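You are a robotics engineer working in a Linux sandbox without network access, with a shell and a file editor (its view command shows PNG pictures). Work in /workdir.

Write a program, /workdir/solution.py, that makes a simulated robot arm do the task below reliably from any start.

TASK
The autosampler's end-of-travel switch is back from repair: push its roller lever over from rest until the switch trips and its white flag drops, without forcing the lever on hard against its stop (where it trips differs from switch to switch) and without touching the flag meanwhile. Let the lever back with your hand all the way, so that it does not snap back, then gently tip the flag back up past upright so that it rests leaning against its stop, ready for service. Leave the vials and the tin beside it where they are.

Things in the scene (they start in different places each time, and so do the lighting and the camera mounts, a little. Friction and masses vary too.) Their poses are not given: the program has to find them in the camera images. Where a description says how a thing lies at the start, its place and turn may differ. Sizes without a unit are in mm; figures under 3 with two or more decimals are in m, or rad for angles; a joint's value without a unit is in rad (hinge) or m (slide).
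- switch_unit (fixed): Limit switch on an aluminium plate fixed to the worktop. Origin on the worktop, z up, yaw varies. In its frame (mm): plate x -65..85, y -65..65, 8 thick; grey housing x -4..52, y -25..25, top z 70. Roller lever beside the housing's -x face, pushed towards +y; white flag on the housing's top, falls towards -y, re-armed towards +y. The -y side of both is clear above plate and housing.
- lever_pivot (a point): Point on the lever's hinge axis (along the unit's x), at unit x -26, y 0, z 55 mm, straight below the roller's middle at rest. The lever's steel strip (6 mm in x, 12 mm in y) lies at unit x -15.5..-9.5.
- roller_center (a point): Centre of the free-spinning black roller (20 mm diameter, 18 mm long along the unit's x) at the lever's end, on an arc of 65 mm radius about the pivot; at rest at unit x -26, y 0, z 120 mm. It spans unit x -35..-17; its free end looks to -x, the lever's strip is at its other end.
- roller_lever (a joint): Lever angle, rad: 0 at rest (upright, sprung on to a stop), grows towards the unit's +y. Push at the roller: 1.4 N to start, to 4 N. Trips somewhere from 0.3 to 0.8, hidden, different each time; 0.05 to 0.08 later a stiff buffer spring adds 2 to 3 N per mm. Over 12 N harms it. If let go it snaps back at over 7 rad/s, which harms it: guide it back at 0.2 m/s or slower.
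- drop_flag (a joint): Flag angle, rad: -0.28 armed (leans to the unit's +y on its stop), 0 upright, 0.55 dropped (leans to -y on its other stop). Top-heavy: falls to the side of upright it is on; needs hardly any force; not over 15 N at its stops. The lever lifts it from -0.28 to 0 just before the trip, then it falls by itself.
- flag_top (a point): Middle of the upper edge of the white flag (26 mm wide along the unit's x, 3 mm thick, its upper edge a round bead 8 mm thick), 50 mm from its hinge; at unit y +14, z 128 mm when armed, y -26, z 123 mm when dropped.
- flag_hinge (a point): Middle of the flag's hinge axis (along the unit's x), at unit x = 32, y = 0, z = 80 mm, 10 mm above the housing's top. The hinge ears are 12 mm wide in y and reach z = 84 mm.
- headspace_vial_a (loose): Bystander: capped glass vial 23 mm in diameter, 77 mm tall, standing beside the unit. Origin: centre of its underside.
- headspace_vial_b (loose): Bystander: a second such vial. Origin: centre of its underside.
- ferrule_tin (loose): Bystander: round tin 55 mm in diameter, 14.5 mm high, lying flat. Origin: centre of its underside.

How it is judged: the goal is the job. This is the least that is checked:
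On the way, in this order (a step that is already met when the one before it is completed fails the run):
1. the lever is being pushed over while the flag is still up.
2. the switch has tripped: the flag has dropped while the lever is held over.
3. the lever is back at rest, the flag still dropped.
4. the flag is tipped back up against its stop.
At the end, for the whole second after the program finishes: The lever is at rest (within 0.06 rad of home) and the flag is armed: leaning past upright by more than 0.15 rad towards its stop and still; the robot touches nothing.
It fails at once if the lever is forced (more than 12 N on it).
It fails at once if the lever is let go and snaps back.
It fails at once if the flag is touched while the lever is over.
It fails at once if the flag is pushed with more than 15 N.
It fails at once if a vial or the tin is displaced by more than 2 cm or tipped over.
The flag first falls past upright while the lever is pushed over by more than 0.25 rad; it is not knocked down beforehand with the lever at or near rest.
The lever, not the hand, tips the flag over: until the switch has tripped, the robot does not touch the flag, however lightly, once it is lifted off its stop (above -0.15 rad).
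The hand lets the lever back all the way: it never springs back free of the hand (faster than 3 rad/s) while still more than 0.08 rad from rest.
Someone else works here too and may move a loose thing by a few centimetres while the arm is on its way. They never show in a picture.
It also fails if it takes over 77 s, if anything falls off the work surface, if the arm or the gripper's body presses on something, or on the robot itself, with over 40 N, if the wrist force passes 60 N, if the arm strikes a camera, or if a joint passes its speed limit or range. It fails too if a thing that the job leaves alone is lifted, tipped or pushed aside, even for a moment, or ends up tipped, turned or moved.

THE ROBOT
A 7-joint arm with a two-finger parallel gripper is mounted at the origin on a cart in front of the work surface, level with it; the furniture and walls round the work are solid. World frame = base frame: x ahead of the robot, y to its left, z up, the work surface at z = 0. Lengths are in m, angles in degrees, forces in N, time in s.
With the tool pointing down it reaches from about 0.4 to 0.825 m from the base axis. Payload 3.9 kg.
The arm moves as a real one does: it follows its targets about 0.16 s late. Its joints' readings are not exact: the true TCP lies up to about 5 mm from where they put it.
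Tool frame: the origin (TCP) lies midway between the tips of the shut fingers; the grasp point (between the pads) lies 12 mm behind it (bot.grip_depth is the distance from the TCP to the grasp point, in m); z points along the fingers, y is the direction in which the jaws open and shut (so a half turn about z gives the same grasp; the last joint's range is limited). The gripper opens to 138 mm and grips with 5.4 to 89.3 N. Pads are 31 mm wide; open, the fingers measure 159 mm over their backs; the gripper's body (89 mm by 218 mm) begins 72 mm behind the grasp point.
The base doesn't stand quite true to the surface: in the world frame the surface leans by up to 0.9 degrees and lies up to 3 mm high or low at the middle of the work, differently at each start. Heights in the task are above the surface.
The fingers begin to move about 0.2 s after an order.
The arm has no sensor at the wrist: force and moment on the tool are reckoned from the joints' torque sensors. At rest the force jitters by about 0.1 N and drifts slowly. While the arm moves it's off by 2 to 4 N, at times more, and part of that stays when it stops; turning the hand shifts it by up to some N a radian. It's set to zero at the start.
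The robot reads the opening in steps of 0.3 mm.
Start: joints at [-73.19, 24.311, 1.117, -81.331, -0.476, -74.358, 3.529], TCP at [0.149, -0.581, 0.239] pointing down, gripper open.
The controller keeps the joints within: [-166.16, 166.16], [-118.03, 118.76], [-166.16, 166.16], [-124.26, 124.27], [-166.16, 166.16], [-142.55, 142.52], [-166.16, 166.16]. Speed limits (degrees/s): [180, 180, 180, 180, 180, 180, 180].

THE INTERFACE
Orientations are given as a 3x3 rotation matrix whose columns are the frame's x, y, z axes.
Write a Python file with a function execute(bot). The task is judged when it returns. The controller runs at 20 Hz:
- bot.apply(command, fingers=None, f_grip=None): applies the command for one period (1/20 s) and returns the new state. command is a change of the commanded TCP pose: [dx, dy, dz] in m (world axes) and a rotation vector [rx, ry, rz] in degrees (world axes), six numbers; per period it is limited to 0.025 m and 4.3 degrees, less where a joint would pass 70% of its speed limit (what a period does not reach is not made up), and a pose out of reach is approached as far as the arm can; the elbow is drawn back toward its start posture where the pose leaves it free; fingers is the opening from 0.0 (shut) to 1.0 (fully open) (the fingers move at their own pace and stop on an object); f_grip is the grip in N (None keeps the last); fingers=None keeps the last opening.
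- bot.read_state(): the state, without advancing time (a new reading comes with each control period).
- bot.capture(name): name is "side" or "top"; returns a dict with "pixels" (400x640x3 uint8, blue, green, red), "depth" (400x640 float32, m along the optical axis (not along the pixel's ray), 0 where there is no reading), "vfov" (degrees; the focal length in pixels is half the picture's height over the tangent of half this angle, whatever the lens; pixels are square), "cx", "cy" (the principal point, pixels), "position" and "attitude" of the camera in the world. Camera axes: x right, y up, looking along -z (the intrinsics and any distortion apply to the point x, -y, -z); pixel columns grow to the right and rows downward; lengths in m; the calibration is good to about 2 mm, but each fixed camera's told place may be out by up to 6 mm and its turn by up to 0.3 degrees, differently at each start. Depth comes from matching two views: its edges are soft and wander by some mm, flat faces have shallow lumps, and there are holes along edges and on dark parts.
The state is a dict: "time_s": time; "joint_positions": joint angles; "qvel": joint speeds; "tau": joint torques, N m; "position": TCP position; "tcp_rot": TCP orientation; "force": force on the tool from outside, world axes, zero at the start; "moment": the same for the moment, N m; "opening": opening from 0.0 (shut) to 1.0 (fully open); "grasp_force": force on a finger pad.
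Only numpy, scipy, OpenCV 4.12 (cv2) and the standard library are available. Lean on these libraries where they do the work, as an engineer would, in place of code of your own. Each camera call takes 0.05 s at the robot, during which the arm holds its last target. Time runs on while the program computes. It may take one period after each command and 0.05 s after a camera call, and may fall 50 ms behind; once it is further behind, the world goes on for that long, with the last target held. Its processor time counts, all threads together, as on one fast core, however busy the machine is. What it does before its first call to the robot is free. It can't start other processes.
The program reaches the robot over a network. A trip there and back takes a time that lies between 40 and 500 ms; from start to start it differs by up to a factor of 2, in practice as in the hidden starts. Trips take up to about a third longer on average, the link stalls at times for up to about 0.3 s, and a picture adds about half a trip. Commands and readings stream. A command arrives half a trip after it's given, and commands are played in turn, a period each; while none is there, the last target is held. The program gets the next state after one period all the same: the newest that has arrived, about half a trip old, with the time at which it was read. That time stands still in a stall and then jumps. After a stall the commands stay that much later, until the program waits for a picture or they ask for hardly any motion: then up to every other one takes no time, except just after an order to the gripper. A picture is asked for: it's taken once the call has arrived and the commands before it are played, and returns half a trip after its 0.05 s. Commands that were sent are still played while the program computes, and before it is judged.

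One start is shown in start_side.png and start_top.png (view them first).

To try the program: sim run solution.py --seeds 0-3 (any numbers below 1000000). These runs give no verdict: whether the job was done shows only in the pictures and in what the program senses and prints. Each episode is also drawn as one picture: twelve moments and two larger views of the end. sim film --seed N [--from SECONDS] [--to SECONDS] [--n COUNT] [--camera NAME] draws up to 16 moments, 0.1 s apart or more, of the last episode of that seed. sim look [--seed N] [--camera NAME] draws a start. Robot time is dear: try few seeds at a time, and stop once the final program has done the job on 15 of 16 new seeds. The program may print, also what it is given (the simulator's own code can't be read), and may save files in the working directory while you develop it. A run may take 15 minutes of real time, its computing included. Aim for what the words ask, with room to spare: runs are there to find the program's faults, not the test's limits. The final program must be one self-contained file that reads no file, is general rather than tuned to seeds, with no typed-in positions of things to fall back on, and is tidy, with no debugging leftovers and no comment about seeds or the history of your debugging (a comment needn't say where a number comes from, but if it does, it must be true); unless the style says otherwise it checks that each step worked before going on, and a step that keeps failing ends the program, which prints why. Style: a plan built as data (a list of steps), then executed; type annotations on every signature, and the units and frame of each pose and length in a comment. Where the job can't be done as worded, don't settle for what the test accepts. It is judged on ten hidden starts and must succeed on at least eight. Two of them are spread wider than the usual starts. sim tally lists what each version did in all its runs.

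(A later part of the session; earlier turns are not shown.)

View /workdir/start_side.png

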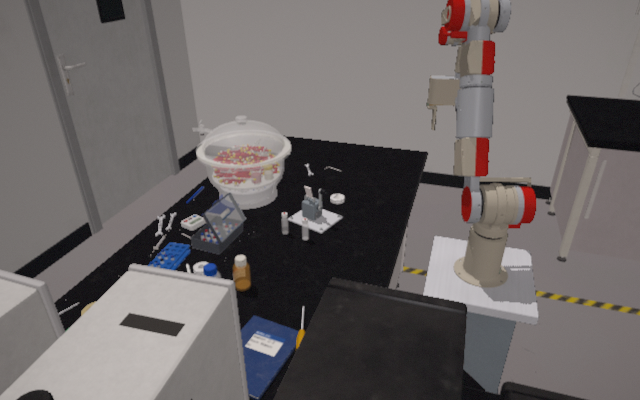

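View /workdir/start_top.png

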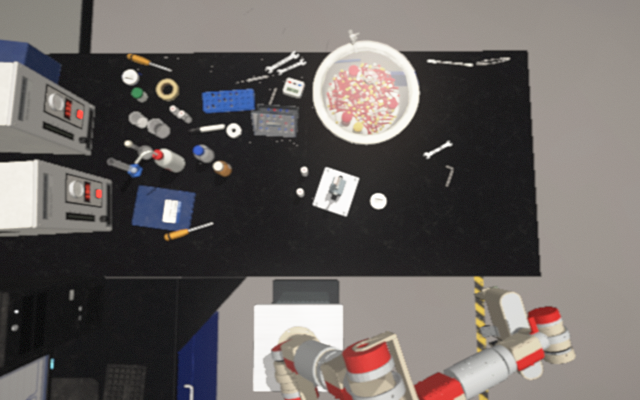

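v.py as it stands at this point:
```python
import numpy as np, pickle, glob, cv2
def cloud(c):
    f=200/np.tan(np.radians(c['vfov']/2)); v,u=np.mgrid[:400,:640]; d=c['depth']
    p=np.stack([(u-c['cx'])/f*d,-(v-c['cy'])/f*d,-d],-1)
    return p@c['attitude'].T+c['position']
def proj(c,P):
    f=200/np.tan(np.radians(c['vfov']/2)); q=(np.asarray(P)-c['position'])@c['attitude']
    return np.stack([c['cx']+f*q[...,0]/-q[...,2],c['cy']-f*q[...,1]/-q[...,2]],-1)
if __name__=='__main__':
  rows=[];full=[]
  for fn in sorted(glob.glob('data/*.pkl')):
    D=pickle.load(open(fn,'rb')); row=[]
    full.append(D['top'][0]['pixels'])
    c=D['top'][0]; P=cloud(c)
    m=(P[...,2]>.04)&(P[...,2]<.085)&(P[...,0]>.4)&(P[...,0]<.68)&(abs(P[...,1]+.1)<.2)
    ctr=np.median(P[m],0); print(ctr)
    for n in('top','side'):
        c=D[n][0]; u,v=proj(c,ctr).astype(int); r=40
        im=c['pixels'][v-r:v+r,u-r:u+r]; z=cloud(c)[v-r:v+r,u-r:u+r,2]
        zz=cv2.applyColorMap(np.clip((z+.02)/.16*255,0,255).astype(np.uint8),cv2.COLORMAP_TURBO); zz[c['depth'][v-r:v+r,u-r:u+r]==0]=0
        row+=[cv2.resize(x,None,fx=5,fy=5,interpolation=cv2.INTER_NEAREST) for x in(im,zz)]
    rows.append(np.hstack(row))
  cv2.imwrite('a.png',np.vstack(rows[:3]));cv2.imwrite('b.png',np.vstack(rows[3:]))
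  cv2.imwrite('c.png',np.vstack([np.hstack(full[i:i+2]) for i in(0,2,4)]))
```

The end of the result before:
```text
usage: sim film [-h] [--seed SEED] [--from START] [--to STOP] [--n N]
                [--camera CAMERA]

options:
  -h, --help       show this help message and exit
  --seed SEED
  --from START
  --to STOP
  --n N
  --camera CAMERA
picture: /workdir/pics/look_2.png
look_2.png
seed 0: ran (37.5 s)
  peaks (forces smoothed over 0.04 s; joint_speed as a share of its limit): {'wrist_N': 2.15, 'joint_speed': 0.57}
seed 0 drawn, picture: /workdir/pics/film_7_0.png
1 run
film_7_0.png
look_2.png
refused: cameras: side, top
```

```bash
cd /workdir; cat > an.py <<'E'
from v import *
np.set_printoptions(precision=2,suppress=True,linewidth=170)
log,caps=pickle.load(open('free.pkl','rb'))
for i,(tag,p,r,s) in enumerate(log):
    if (tag in('step','w','slow','h1','h2','h3') and i%3==0) or i%12==0: print(tag,'%.2f'%s['time_s'],p*1e3,(s['position']-p)*1e3,s['force'],s['joint_positions'].round(0) if i%24==0 else '')
ims=[]
for tag,a,b,s in caps:
    col=[]
    for c in(a,b):
        u,v=proj(c,s['position']); im=cv2.getRectSubPix(c['pixels'],(120,160),(float(u),float(v)-30)); im=cv2.resize(im,None,fx=2.6,fy=2.6,interpolation=cv2.INTER_CUBIC); cv2.circle(im,(156,286),2,(0,0,255),-1); col.append(im)
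    ims.append(np.vstack(col))
cv2.imwrite('a.png',np.hstack(ims))
E
python3 an.py
```

View /workdir/a.png

View /workdir/pics/film_7_0.png

```text
h0 0.00 [ 156.32 -578.49  238.05] [0. 0. 0.] [0. 0. 0.] [-73.  24.   1. -81.  -0. -75.   3.]
a 0.50 [ 160.54 -575.63  239.04] [-4.2  -2.98 -0.88] [ 0.   -0.24 -0.05] 
a 1.10 [ 239.75 -522.02  257.65] [-80.83 -54.26 -11.97] [-0.72 -1.39 -0.62] [-72.  23.   1. -82.  -1. -74.   4.]
a 1.73 [ 354.55 -444.31  284.62] [-89.5  -58.16 -18.22] [-2.69  0.69 -1.77] 
a 2.34 [ 419.51 -400.33  299.89] [-42.57 -24.35  -8.33] [-3.37  1.27 -1.75] [-52.  18.   9. -82.  -3. -80.   7.]
b 2.89 [ 429.91 -350.44  287.61] [-15.62 -50.14  13.15] [-4.17 -0.6  -1.51] 
b 3.48 [ 455.21 -223.95  255.99] [ -31.78 -116.33   28.25] [-6.61 -0.27  0.37] [-42.  16.   9. -87.  -3. -77.   6.]
b 4.10 [482.72 -86.4  221.6 ] [ -28.5  -112.91   28.89] [-7.03 -1.3  -0.81] 
b 4.74 [499.17  -4.15 201.04] [-16.64 -49.97  18.53] [-8.45 -3.21 -0.9 ] [ -16.   11.   16. -103.   -3.  -66.    8.]
h1 5.02 [500.   0. 200.] [-10.31 -16.79   8.46] [-9.3  -3.56 -1.8 ] 
h1 5.14 [500.   0. 200.] [-7.99 -6.01  4.04] [-8.69 -3.71 -1.28] 
h1 5.33 [500.   0. 200.] [-7.94 -2.54  0.13] [-9.04 -4.12 -0.4 ] 
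h1 5.47 [500.   0. 200.] [-9.06 -3.81 -1.08] [-8.74 -4.31  0.06] 
h1 5.63 [500.   0. 200.] [-10.04  -3.56  -1.37] [-9.03 -4.19 -0.38] 
h1 5.78 [500.   0. 200.] [-8.36 -3.12 -0.34] [-8.77 -4.32 -0.54] 
c 6.86 [500.   0. 200.] [-6.83 -2.62  0.49] [-8.8  -4.01 -1.16] [  -4.   13.    9. -103.   -3.  -64.    7.]
t 7.44 [500.   0. 200.] [-6.77 -3.06  0.55] [-8.19 -4.58 -1.72] 
t 8.06 [500.   0. 200.] [ 0.51 -2.34  3.08] [-6.71 -3.58 -1.54] [   9.   15.    5. -103.  -18.  -66.   24.]
h2 8.51 [500.   0. 200.] [0.03 3.21 1.8 ] [-7.31 -3.74 -0.9 ] 
h2 8.64 [500.   0. 200.] [-3.17  0.8   1.04] [-8.28 -4.14 -1.45] 
h2 8.80 [500.   0. 200.] [-5.14 -1.09  0.67] [-7.77 -3.84 -1.8 ] 
h2 8.93 [500.   0. 200.] [-5.94 -2.14  0.68] [-8.1  -3.72 -1.75] 
h2 9.10 [500.   0. 200.] [-6.59 -3.42  0.8 ] [-8.52 -4.12 -1.87] 
h2 9.26 [500.   0. 200.] [-7.75 -4.01  0.5 ] [-8.66 -4.29 -1.33] [  22.   20.    0. -104.  -30.  -71.   36.]
step 10.44 [500.     1.76 199.04] [-6.85 -4.39  1.43] [-8.71 -5.59 -1.19] 
w 10.53 [500.     1.76 199.04] [-6.83 -4.36  1.44] [-8.68 -5.58 -1.33] 
w 10.73 [500.     1.76 199.04] [-6.81 -4.17  1.34] [-8.64 -5.87 -1.18] 
w 10.89 [500.     1.76 199.04] [-6.84 -2.76  0.56] [-8.79 -5.47 -0.51] 
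w 11.03 [500.     1.76 199.04] [-6.83 -2.6   0.47] [-8.74 -5.54 -0.84] 
step 11.21 [500.     3.51 198.08] [-6.82 -4.34  1.44] [-8.74 -5.53 -0.9 ] 
w 11.36 [500.     3.51 198.08] [-6.8  -4.31  1.43] [-8.85 -5.52 -0.91] [  25.   21.   -4. -103.  -29.  -70.   35.]
w 11.51 [500.     3.51 198.08] [-6.82 -3.93  1.2 ] [-8.77 -5.63 -0.98] 
w 11.65 [500.     3.51 198.08] [-6.81 -2.73  0.58] [-8.72 -5.15 -0.75] 
w 11.77 [500.     3.51 198.08] [-6.83 -2.59  0.49] [-8.58 -5.4  -0.85] 
step 11.96 [500.     5.27 197.12] [-6.83 -4.39  1.45] [-8.42 -5.35 -0.86] 
w 12.06 [500.     5.27 197.12] [-6.82 -4.36  1.44] [-8.39 -5.32 -0.85] 
w 12.25 [500.     5.27 197.12] [-6.81 -3.99  1.22] [-8.58 -5.28 -0.67] 
w 12.37 [500.     5.27 197.12] [-6.8  -2.86  0.65] [-8.84 -4.7  -0.52] 
w 12.54 [500.     5.27 197.12] [-6.83 -2.62  0.49] [-8.78 -4.92 -0.66] [  27.   21.   -6. -103.  -28.  -70.   35.]
step 12.70 [500.     7.02 196.16] [-6.84 -4.37  1.45] [-8.68 -4.77 -0.65] 
w 12.82 [500.     7.02 196.16] [-6.82 -4.34  1.43] [-8.7  -4.79 -0.7 ] 
w 13.00 [500.     7.02 196.16] [-6.82 -3.97  1.25] [-8.48 -4.98 -0.45] 
w 13.15 [500.     7.02 196.16] [-6.82 -2.73  0.56] [-8.22 -4.73 -0.54] 
w 13.30 [500.     7.02 196.16] [-6.84 -2.63  0.5 ] [-8.46 -5.06 -0.66] 
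step 13.45 [500.     8.78 195.21] [-6.84 -4.36  1.45] [-8.72 -4.87 -0.43] 
w 13.58 [500.     8.78 195.21] [-6.83 -4.38  1.44] [-8.65 -4.83 -0.42] 
w 13.74 [500.     8.78 195.21] [-6.82 -4.1   1.28] [-8.31 -5.15 -0.42] [  29.   22.   -7. -103.  -27.  -70.   35.]
w 13.90 [500.     8.78 195.21] [-6.81 -2.71  0.56] [-8.66 -4.36 -0.3 ] 
w 14.03 [500.     8.78 195.21] [-6.82 -2.64  0.49] [-8.75 -4.37 -0.3 ] 
step 14.17 [500.    10.53 194.25] [-6.81 -4.37  1.46] [-8.76 -4.37 -0.25] 
w 14.36 [500.    10.53 194.25] [-6.83 -4.36  1.45] [-8.83 -4.48 -0.36] 
w 14.51 [500.    10.53 194.25] [-6.82 -3.96  1.19] [-8.81 -4.65 -0.04] 
w 14.64 [500.    10.53 194.25] [-6.83 -2.75  0.58] [-8.93 -4.84 -0.85] 
w 14.81 [500.    10.53 194.25] [-6.83 -2.62  0.5 ] [-8.76 -4.71 -0.77] 
step 14.94 [500.    12.29 193.29] [-6.85 -4.37  1.44] [-8.83 -4.87 -0.83] [  30.   22.   -9. -102.  -27.  -70.   35.]
w 15.10 [500.    12.29 193.29] [-6.81 -4.38  1.46] [-8.79 -4.72 -0.75] 
w 15.24 [500.    12.29 193.29] [-6.82 -4.09  1.3 ] [-8.75 -4.97 -0.59] 
w 15.37 [500.    12.29 193.29] [-6.83 -2.88  0.64] [-8.86 -4.87 -1.14] 
w 15.56 [500.    12.29 193.29] [-6.81 -2.62  0.49] [-8.98 -5.32 -1.06] 
step 15.67 [500.    14.04 192.33] [-6.82 -4.35  1.45] [-8.82 -5.22 -1.19] 
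w 15.84 [500.    14.04 192.33] [-6.83 -4.38  1.44] [-8.82 -5.1  -1.21] 
w 16.01 [500.    14.04 192.33] [-6.83 -4.08  1.29] [-8.85 -5.1  -0.9 ] 
w 16.13 [500.    14.04 192.33] [-6.81 -2.92  0.65] [-9.03 -4.71 -1.21] [  31.   22.   -9. -102.  -26.  -69.   35.]
w 16.29 [500.    14.04 192.33] [-6.8  -2.61  0.52] [-8.95 -4.88 -1.14] 
slow 16.40 [500.    14.57 192.04] [-6.81 -3.11  0.77] [-9.05 -4.97 -1.16] 
slow 16.60 [500.    15.09 191.75] [-6.83 -3.67  1.07] [-8.86 -4.89 -1.06] 
slow 16.75 [500.    15.62 191.47] [-6.82 -4.09  1.3 ] [-9.01 -4.74 -1.22] 
slow 16.88 [500.    16.15 191.18] [-6.83 -4.31  1.39] [-8.68 -4.85 -1.24] 
slow 17.03 [500.    16.67 190.89] [-6.82 -4.28  1.4 ] [-8.68 -5.15 -1.11] 
slow 17.20 [500.   17.2 190.6] [-6.81 -4.19  1.38] [-8.67 -5.09 -1.17] 
slow 17.34 [500.    17.73 190.32] [-6.84 -4.26  1.36] [-8.64 -5.27 -1.32] [  31.   23.  -10. -102.  -26.  -69.   35.]
slow 17.48 [500.    18.25 190.03] [-6.81 -4.28  1.4 ] [-8.82 -5.66 -1.48] 
slow 17.66 [500.    18.78 189.74] [-6.83 -4.21  1.35] [-9.14 -5.96 -2.07] 
slow 17.81 [500.    19.31 189.45] [-6.81 -4.2   1.34] [-9.25 -5.46 -2.02] 
slow 17.91 [500.    19.83 189.16] [-6.82 -4.34  1.44] [-9.19 -5.47 -2.17] 
slow 18.10 [500.    20.36 188.88] [-6.82 -4.21  1.38] [-8.79 -5.46 -1.73] 
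slow 18.24 [500.    20.89 188.59] [-6.82 -4.23  1.38] [-9.01 -5.53 -2.  ] 
slow 18.38 [500.    21.41 188.3 ] [-6.83 -4.3   1.41] [-8.89 -5.7  -1.91] 
slow 18.55 [500.    21.94 188.01] [-6.82 -4.2   1.35] [-8.62 -5.77 -1.6 ] [  32.   23.  -10. -102.  -26.  -69.   35.]
slow 18.71 [500.    22.47 187.73] [-6.83 -4.16  1.33] [-8.81 -5.7  -1.75] 
slow 18.83 [500.    22.99 187.44] [-6.79 -4.25  1.42] [-8.89 -5.6  -1.86] 
slow 19.01 [500.    23.52 187.15] [-6.83 -4.19  1.35] [-8.6  -5.99 -2.06] 
slow 19.10 [500.    24.05 186.86] [-6.81 -4.36  1.44] [-8.23 -5.99 -1.89] 
slow 19.30 [500.    24.57 186.58] [-6.84 -4.23  1.36] [-8.48 -5.7  -2.07] 
slow 19.45 [500.    25.1  186.29] [-6.84 -4.21  1.37] [-8.49 -5.8  -2.17] 
slow 19.57 [500.    25.63 186.  ] [-6.83 -4.33  1.42] [-8.04 -5.45 -2.02] 
slow 19.75 [500.    26.15 185.71] [-6.83 -4.23  1.35] [-8.17 -5.35 -1.8 ] [  32.   23.  -10. -102.  -26.  -69.   35.]
slow 19.89 [500.    26.68 185.43] [-6.82 -4.24  1.39] [-8.19 -5.3  -1.75] 
slow 20.05 [500.    27.21 185.14] [-6.81 -4.19  1.37] [-8.23 -5.13 -1.64] 
slow 20.17 [500.    27.73 184.85] [-6.82 -4.32  1.4 ] [-8.14 -4.97 -1.52] 
h3 20.32 [500.    28.08 184.66] [-6.8  -4.14  1.34] [-8.04 -5.1  -1.66] 
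h3 20.49 [500.    28.08 184.66] [-6.83 -3.55  0.98] [-7.83 -5.35 -1.9 ] 
h3 20.66 [500.    28.08 184.66] [-6.83 -2.97  0.68] [-7.49 -5.24 -1.97] 
h3 20.79 [500.    28.08 184.66] [-6.83 -2.65  0.51] [-7.5  -5.17 -1.81] 
h3 20.94 [500.    28.08 184.66] [-6.81 -2.6   0.5 ] [-7.57 -5.25 -1.77] [  33.   24.  -10. -102.  -25.  -69.   36.]
h3 21.08 [500.    28.08 184.66] [-6.81 -2.61  0.48] [-7.61 -5.24 -1.78] 
h3 21.22 [500.    28.08 184.66] [-6.84 -2.62  0.49] [-7.5  -5.19 -1.68] 
h3 21.36 [500.    28.08 184.66] [-6.83 -2.6   0.48] [-7.59 -5.08 -1.67] 
h3 21.55 [500.    28.08 184.66] [-6.83 -2.62  0.48] [-7.71 -4.94 -1.77] 
h3 21.68 [500.    28.08 184.66] [-6.83 -2.61  0.49] [-7.59 -5.09 -1.91] 
h3 21.83 [500.    28.08 184.66] [-6.81 -2.58  0.49] [-7.59 -4.91 -1.78] 
h3 22.01 [500.    28.08 184.66] [-6.81 -2.6   0.48] [-7.57 -4.95 -1.73] 
h3 22.14 [500.    28.08 184.66] [-6.82 -2.58  0.48] [-7.51 -4.95 -1.69] [  33.   24.  -11. -102.  -25.  -69.   36.]
h3 22.15 [500.    28.08 184.66] [-6.8  -2.59  0.49] [-7.69 -4.91 -1.79] 
p 23.65 [500.    23.16 187.35] [-6.52  2.58 -2.28] [-8.09 -5.33 -1.52] 
p 24.06 [500.     7.28 196.02] [-6.   13.81 -8.64] [-7.43 -4.13 -4.6 ] [  35.   22.  -12. -105.  -28.  -65.   40.]
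h4 24.85 [500.   0. 200.] [-6.53  5.06 -3.42] [-7.94 -3.49 -3.98] 
h4 25.45 [500.   0. 200.] [-6.7  -2.45  0.62] [-6.86 -3.46 -5.47] [  45.   14.  -20. -121.  -47.  -49.   66.]
r 26.83 [500.    18.53 218.53] [ -6.65 -21.33 -16.38] [-5.99 -4.29 -4.99] 
r 27.49 [500.    61.17 261.17] [-11.28 -46.78 -42.9 ] [-7.06 -5.08 -4.32] [  40.    9.  -17. -119.  -37.  -48.   38.]
r 28.09 [500.   95.7 295.7] [-13.42 -41.29 -33.18] [-7.96 -9.02 -1.96] 
r 28.67 [493.51 122.72 306.49] [ -6.58 -35.12 -11.1 ] [ -5.56 -10.54  -1.32] [ 20.  11.  -7. -92.  -0. -76. -52.]
r 29.23 [463.   229.51 337.  ] [  26.03 -121.09  -33.67] [ -6.23 -13.97  -1.22] 
r 29.82 [430.33 343.85 369.67] [  30.02 -131.43  -36.64] [ -6.09 -11.44  -1.7 ] [ 27.  11.   1. -86.  -0. -83. -53.]
h5 30.47 [420. 380. 380.] [  5.05 -43.53 -11.05] [ -2.6  -13.83  -0.69] 
c 32.16 [420. 380. 380.] [-6.82 -2.61  0.48] [ -3.25 -13.61   0.54] [ 41.  16.   7. -72.  -2. -91. -52.]
r 32.73 [420. 380. 380.] [-6.86 -2.69  0.59] [ -3.49 -13.4    1.14] 
r 33.36 [420. 380. 380.] [-6.9  -2.56  0.56] [ -5.42 -11.01   0.18] [ 44.  17.   2. -71.  -1. -91. -25.]
r 33.95 [420. 380. 380.] [-6.95 -2.44  0.55] [-9.41 -8.58 -0.13] 
h5 34.53 [420. 380. 380.] [-6.96 -2.41  0.52] [-8.39 -6.05 -0.02] [ 49.  18.  -5. -70.   1. -92.  30.]
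```

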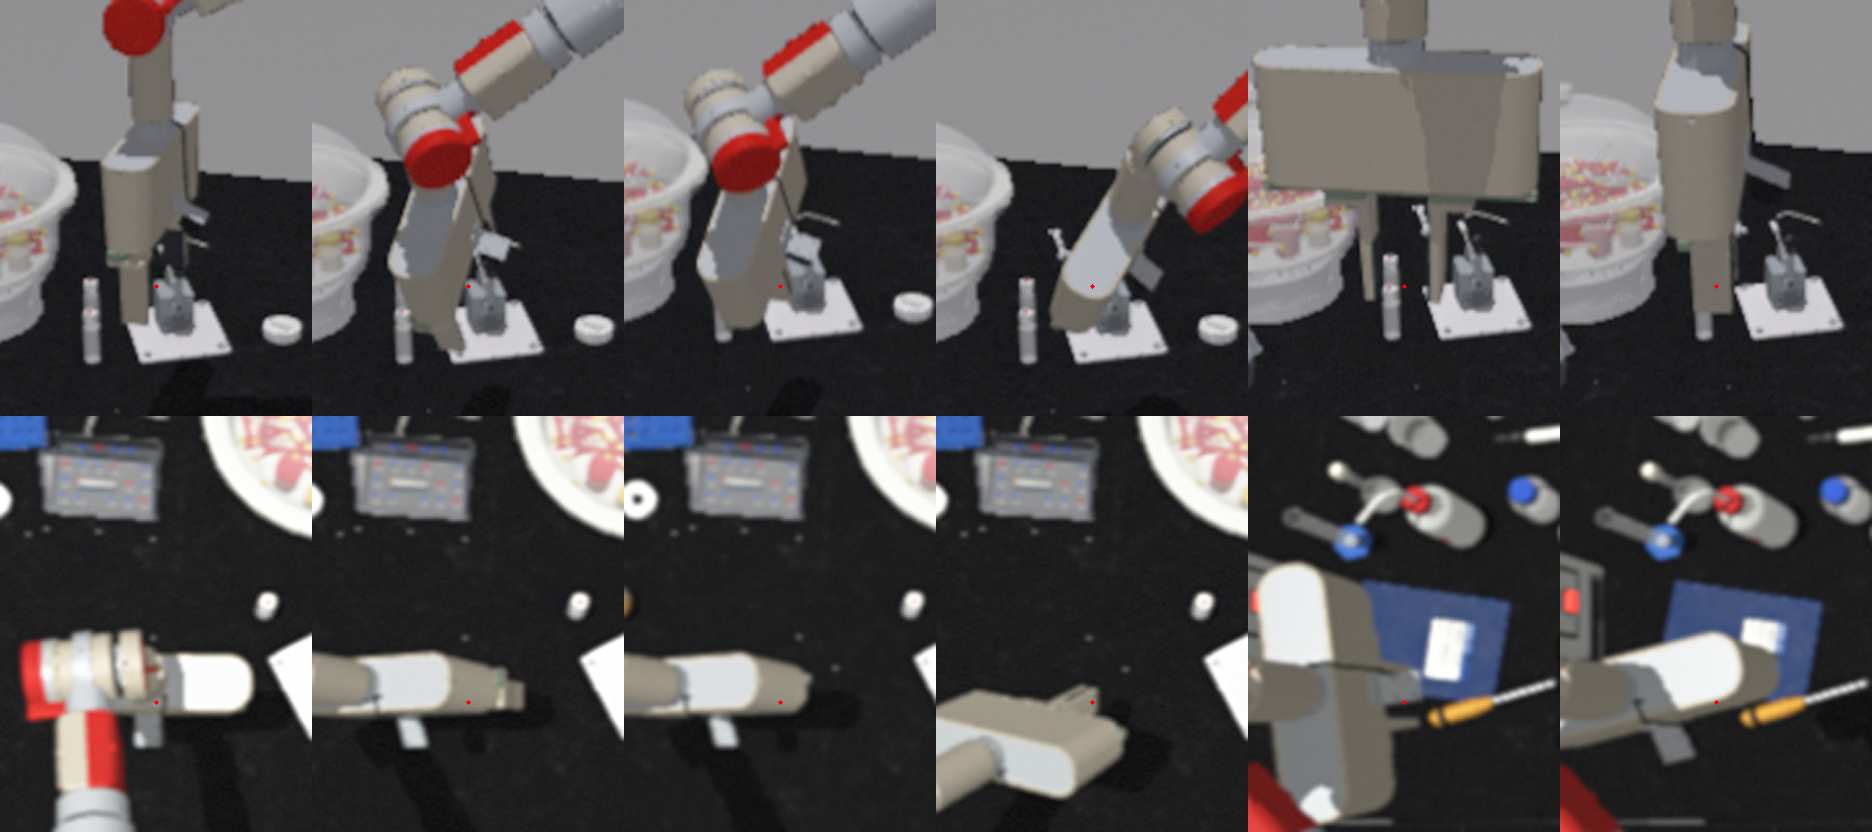

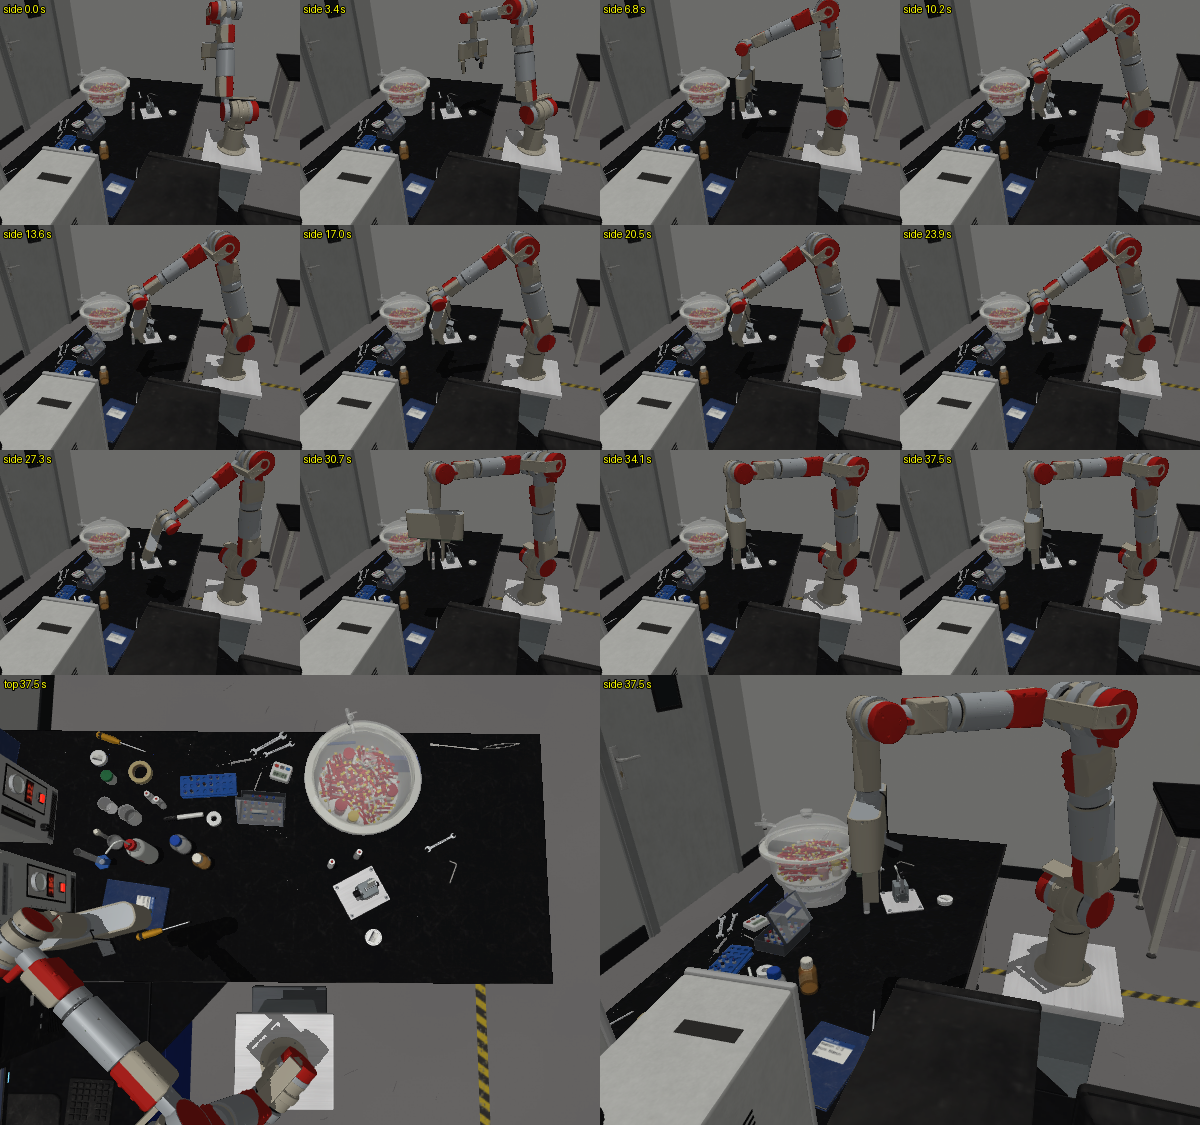

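```bash
cd /workdir; cat > kin.py <<'E'
from v import *
from scipy.optimize import least_squares
from scipy.spatial.transform import Rotation as R
import itertools
np.set_printoptions(precision=4,suppress=True,linewidth=170)
log,caps=pickle.load(open('free.pkl','rb'))
S=[l[3] for l in log[::6]]
Q=np.radians([s['joint_positions'] for s in S]); P=np.array([s['position'] for s in S]); T=np.array([s['tcp_rot'] for s in S])
def fk(x,sg):
    r=np.tile(np.eye(3),(len(Q),1,1)); p=np.zeros((len(Q),3))
    offs=[(0,0,0),(x[4],0,x[0]),(0,0,0),(x[5],0,x[1]),(x[6],0,0),(0,0,x[2]),(x[7],0,0)]
    for i,a in enumerate('zyzyzyz'):
        p=p+r@np.array(offs[i],float); r=r@R.from_euler(a,sg[i]*Q[:,i:i+1]).as_matrix()
    return p+r@np.array([0,0,x[3]]),r
best=[]
for a,b in itertools.product((1,-1),repeat=2):
    sg=[1,1,1,a,1,b,1]
    o=least_squares(lambda x:(fk(x,sg)[0]-P).ravel(),[.3,.4,.4,.3,0,0,0,0]); print(sg,o.x,np.abs(o.fun).max(), (fk(o.x,sg)[1][50].T@T[50]).round(2).ravel())
E
python3 kin.py
cat > plate.py <<'E'
from v import *
from scipy.ndimage import map_coordinates
from scipy.optimize import least_squares
np.set_printoptions(precision=1,suppress=True,linewidth=170)
def onz(c,uv,z):
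    f=200/np.tan(np.radians(c['vfov']/2)); d=np.c_[(uv[:,0]-c['cx'])/f,-(uv[:,1]-c['cy'])/f,-np.ones(len(uv))]@c['attitude'].T
    return c['position']+d*((z-c['position'][2])/d[:,2])[:,None]
for fn in sorted(glob.glob('data/*.pkl')):
    D=pickle.load(open(fn,'rb')); c=D['top'][0]; g=cv2.cvtColor(c['pixels'],cv2.COLOR_BGR2GRAY)
    gg=cv2.resize(g,None,fx=4,fy=4,interpolation=cv2.INTER_LINEAR)
    for k in cv2.findContours((gg>130).astype(np.uint8),cv2.RETR_LIST,cv2.CHAIN_APPROX_NONE)[0]:
        if len(k)<300: continue
        p=onz(c,(k[:,0]+.5)/4-.5,.008)[:,:2]*1e3; r=cv2.minAreaRect(p.astype(np.float32))
        if abs(max(r[1])-150)<20 and abs(min(r[1])-130)<20: print(np.array(r[0]),np.array(r[1]),r[2])
    P=cloud(c); m=(c['depth']>0)&(g<60)&(abs(P[...,2])<.04)&(P[...,0]>.35)&(P[...,0]<.75)&(abs(P[...,1])<.5)
    print('  top plane',np.linalg.lstsq(np.c_[P[m][:,:2]-[.55,0],np.ones(m.sum())],P[m][:,2])[0]*1e3)
    c=D['side'][0]; g=cv2.cvtColor(c['pixels'],cv2.COLOR_BGR2GRAY)
    P=cloud(c); m=(c['depth']>0)&(g<60)&(abs(P[...,2])<.04)&(P[...,0]>.35)&(P[...,0]<.75)&(abs(P[...,1])<.5)
    print('  side plane',np.linalg.lstsq(np.c_[P[m][:,:2]-[.55,0],np.ones(m.sum())],P[m][:,2])[0]*1e3)
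c=D['top'][0];P=cloud(c); m=(c['depth']>0)&(P[...,2]>.1)&(P[...,0]>.3)&(abs(P[...,1])<.7)
H=np.zeros((80,140)); 
for p in P[m]:
    i,j=int((1.1-p[0])*100),int((.7-p[1])*100)
    if 0<=i<80 and 0<=j<140:H[i,j]=max(H[i,j],p[2])
for i in range(0,80,3): print('%.2f'%(1.1-i/100),' '.join('%2d'%(H[i:i+3,j:j+3].max()*100) if H[i:i+3,j:j+3].max() else ' .' for j in range(0,140,3)))
E
python3 plate.py
```

```text
[1, 1, 1, 1, 1, 1, 1] [ 0.1624 -0.1854  0.248  -0.4291  0.0897  0.5202  0.0122  0.0116] 0.08071556422583395 [-0.77  0.2  -0.6   0.2  -0.83 -0.52 -0.6  -0.52  0.6 ]
[1, 1, 1, 1, 1, -1, 1] [ 0.3364  0.2082  0.2463  0.3198  0.0413  0.683  -0.4369  0.1055] 0.12521176270240417 [ 0.63 -0.43 -0.64 -0.78 -0.39 -0.49 -0.04  0.81 -0.59]
[1, 1, 1, -1, 1, 1, 1] [ 0.3643 -0.141   0.4661 -0.3667  0.1064 -0.0265 -0.5196  0.0775] 0.11284243996178378 [ 0.18 -0.82  0.54 -0.82 -0.43 -0.37  0.54 -0.37 -0.75]
[1, 1, 1, -1, 1, -1, 1] [ 0.2406  0.5555  0.3948  0.4191  0.0669 -0.045  -0.0028  0.023 ] 0.04131473681733866 [-1. -0. -0.  0. -1. -0. -0.  0.  1.]
[ 466.  -262.6] [155.2 136.4] 13.630156517028809
  top plane [10.8  0.7  2. ]
  side plane [16.1 -2.7  7.5]
[ 466.1 -158.2] [135.  154.8] 56.132415771484375
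  top plane [ 7.2 12.6  4.2]
  side plane [ 3.7 12.3 -4. ]
[-117.3 1003. ] [130.8 138.2] 4.866703987121582
[ 550.6 -251.3] [136.2 157.5] 28.09004783630371
  top plane [-0.2  8.3  9.3]
  side plane [-2.  13.6 -7.7]
[-124.6 1004.9] [126.5 137.9] 88.74181365966797
[498.9 175. ] [154.6 135.6] 28.310964584350586
  top plane [-12.3   3.5  -3.8]
  side plane [-15.4   0.4   1.5]
[623.4  -5.3] [136.6 156. ] 85.77986907958984
  top plane [-11.5  -1.2  -4.8]
  side plane [-6.2  2.3 -4.2]
[486.9  64.9] [136.  154.6] 66.87726593017578
  top plane [ 1.3 13.7 -5.5]
  side plane [ 6.6 19.3  1.2]
1.10  .  .  .  .  .  .  .  .  .  .  .  .  .  .  .  .  .  .  .  .  .  .  .  .  .  .  .  .  . 10  .  .  .  .  .  .  .  .  .  .  .  .  .  .  .  .  .
1.07  .  .  .  .  .  .  .  .  .  .  .  .  .  .  .  .  .  .  .  .  .  .  .  .  .  .  .  .  . 15 18 17 15  .  .  .  .  .  .  .  .  .  .  .  .  .  .
1.04  .  .  .  .  .  .  .  .  .  .  .  .  .  .  .  .  .  .  .  .  .  .  .  .  .  .  .  . 19 26 23 21 21 20 17 16  .  .  .  .  .  .  .  .  .  .  .
1.01  .  .  .  .  .  .  .  .  .  .  .  .  .  .  .  .  .  .  .  .  .  .  .  .  .  . 15 20 23 26 25 24 24 23 22 19  .  .  .  .  .  .  .  .  .  .  .
0.98  .  .  .  .  .  .  .  .  .  .  .  .  .  .  .  .  .  .  .  .  .  .  .  .  .  . 20 23 25 26 26 27 26 26 24 21 17  .  .  .  .  .  .  .  .  .  .
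0.95  .  .  .  .  .  .  .  .  .  .  .  .  .  .  .  .  .  .  .  .  .  .  .  .  . 17 22 26 26 27 27 27 27 27 25 23 19 14  .  .  .  .  .  .  .  .  .
0.92  .  .  .  .  .  .  .  .  .  .  .  .  .  .  .  .  .  .  .  .  .  .  .  .  . 20 24 26 27 28 29 30 28 27 26 25 21 15  .  .  .  .  .  .  .  .  .
0.89  .  .  .  .  .  .  .  .  .  .  .  .  .  .  .  .  .  .  .  .  .  .  .  .  . 20 24 26 28 28 31 31 28 27 26 25 22 16  .  .  .  .  .  .  .  .  .
0.86  .  .  .  .  .  .  .  .  .  .  .  .  .  .  .  .  .  .  . 10  .  .  .  .  . 20 24 26 27 28 31 31 28 28 26 25 21 14  .  .  .  .  .  .  .  .  .
0.83  .  .  .  .  .  .  .  .  .  .  .  .  .  .  .  .  .  . 13 13 14 13 13 11  . 20 24 26 27 28 28 28 28 27 26 24 20  .  .  .  .  .  .  .  .  .  .
0.80  .  .  .  .  .  .  .  .  .  .  .  .  .  .  .  .  .  . 11 12 13 12 13  .  .  . 22 24 26 26 27 27 27 27 26 23 18  .  .  .  .  .  .  .  .  .  .
0.77  .  .  .  .  .  .  .  .  .  .  .  .  .  .  .  .  .  .  .  .  .  .  .  .  .  . 19 23 25 26 26 25 26 25 24 20  .  .  .  .  .  .  .  .  .  .  .
0.74  .  .  .  . 14  .  .  .  .  .  .  .  .  .  .  .  .  .  .  .  .  .  .  .  .  .  . 20 21 23 24 24 23 22 20  .  .  .  .  .  .  .  .  .  .  .  .
0.71  .  .  .  . 14 11 13 15 15  .  . 11 10  .  .  .  .  .  .  .  .  .  .  .  .  .  .  .  . 20 20 20 20  .  .  .  .  .  .  .  .  .  .  .  .  .  .
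0.68  .  . 15 11  . 13 13 16 16  .  .  .  .  .  .  .  .  .  .  .  .  .  .  .  .  .  .  .  .  .  .  .  .  .  .  .  .  .  .  .  .  .  .  .  .  .  .
0.65  .  . 15 16  .  .  . 10 10  .  .  .  . 10 10  .  .  .  .  .  .  .  .  .  .  .  .  .  .  .  .  .  .  .  .  .  .  .  .  .  .  .  .  .  .  .  .
0.62 38  .  .  .  .  .  .  .  .  .  .  .  .  .  .  .  .  .  .  .  .  .  .  .  .  .  .  .  .  .  .  .  .  .  .  .  .  .  .  .  .  .  .  .  .  .  .
0.59 39 24  .  .  .  .  .  .  .  .  .  .  .  .  .  .  .  .  .  .  .  .  .  .  .  .  .  .  .  .  .  .  .  .  .  .  .  .  .  .  .  .  .  .  .  .  .
0.56 39 26  .  .  .  .  .  .  .  .  .  .  .  .  .  .  .  .  .  .  .  .  .  .  .  .  .  .  .  .  .  .  .  .  .  .  .  .  .  .  .  .  .  .  .  .  .
0.53 39 26  .  .  .  .  .  .  .  .  .  .  .  .  .  .  .  .  .  .  . 10  .  .  .  .  .  .  .  .  .  .  .  .  .  .  .  .  .  .  .  .  .  .  .  .  .
0.50 39  .  .  .  .  .  .  .  .  .  .  .  .  .  .  .  .  .  .  .  .  .  .  .  .  .  .  .  .  .  .  .  .  .  .  .  .  .  .  .  .  .  .  .  .  .  .
0.47 39  .  .  .  .  .  .  .  .  .  .  .  .  .  .  .  .  .  .  . 11  .  .  .  .  .  .  .  .  .  .  .  .  .  .  .  .  .  .  .  .  .  .  .  .  .  .
0.44 39  .  .  .  .  .  .  .  .  .  .  .  .  .  .  .  .  .  .  .  .  .  .  .  .  .  .  .  .  .  .  .  .  .  .  .  .  .  .  .  .  .  .  .  .  .  .
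0.41  .  .  .  .  .  .  .  .  .  .  .  .  .  .  .  .  .  .  .  .  .  .  .  .  .  .  .  .  .  .  .  .  .  .  .  .  .  .  .  .  .  .  .  .  .  .  .
0.38  .  .  .  .  .  .  .  .  .  .  .  .  .  .  .  .  .  .  .  .  .  .  .  .  .  .  .  .  .  .  .  .  .  .  .  .  .  .  .  .  .  .  .  .  .  .  .
0.35  .  .  .  .  .  .  .  .  .  .  .  .  .  .  .  .  .  .  .  .  .  .  .  .  .  .  .  .  .  .  .  .  .  .  .  .  .  .  .  .  .  .  .  .  .  .  .
0.32  .  .  .  .  .  .  .  .  .  .  .  .  .  .  .  .  .  .  .  .  .  .  .  .  .  .  .  .  .  .  .  .  .  .  .  .  .  .  .  .  .  .  .  .  .  .  .
```

```bash
cd /workdir; cat >> kin.py <<'E'
def fk(x):
    sg=[1,1,1,-1,1,-1,1]
    r=np.tile(np.eye(3),(len(Q),1,1)); p=np.zeros((len(Q),3))
    offs=[(0,0,0),(x[4],x[8],x[0]),(0,0,0),(x[5],x[9],x[1]),(x[6],0,0),(0,x[10],x[2]),(x[7],x[11],0)]
    for i,a in enumerate('zyzyzyz'):
        p=p+r@np.array(offs[i],float); r=r@R.from_euler(a,sg[i]*Q[:,i:i+1]).as_matrix()
    return p+r@np.array([0,0,x[3]]),r
o=least_squares(lambda x:(fk(x)[0]-P).ravel(),[.3,.4,.4,.3]+[0]*8); print(o.x,np.abs(o.fun).max())
E
python3 kin.py | tail -1; for s in 10 11 12 13 14 15 16 17 18; do sim look --seed $s --camera top; done; sim tally
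```

```text
[ 0.2339  0.5019  0.4061  0.3428 -0.      0.     -0.      0.      0.0656 -0.057  -0.0182 -0.0232] 1.670497629113754e-10
picture: /workdir/pics/look_3.png
picture: /workdir/pics/look_4.png
picture: /workdir/pics/look_5.png
picture: /workdir/pics/look_6.png
picture: /workdir/pics/look_7.png
picture: /workdir/pics/look_8.png
picture: /workdir/pics/look_9.png
picture: /workdir/pics/look_10.png
picture: /workdir/pics/look_11.png
version 1, grab.py: 6 runs, on seeds 0-5; peak wrist force 3 N, highest fall 0 mm, largest shift of a thing to be left alone 0 mm
version 2, free.py: 1 runs, on seeds 0; peak wrist force 2 N, highest fall 0 mm, largest shift of a thing to be left alone 0 mm
The program as it stands hasn't run.
```

```bash
cd /workdir; python3 -c "
import cv2,numpy as np
I=[cv2.imread('pics/look_%d.png'%i) for i in range(2,12)]; print(I[0].shape)
I=[cv2.resize(i,(640,400))[10:290,140:500] for i in I]
cv2.imwrite('a.png',np.vstack([np.hstack(I[:5]),np.hstack(I[5:])]))"
```

View /workdir/a.png

```text
(400, 640, 3)
```

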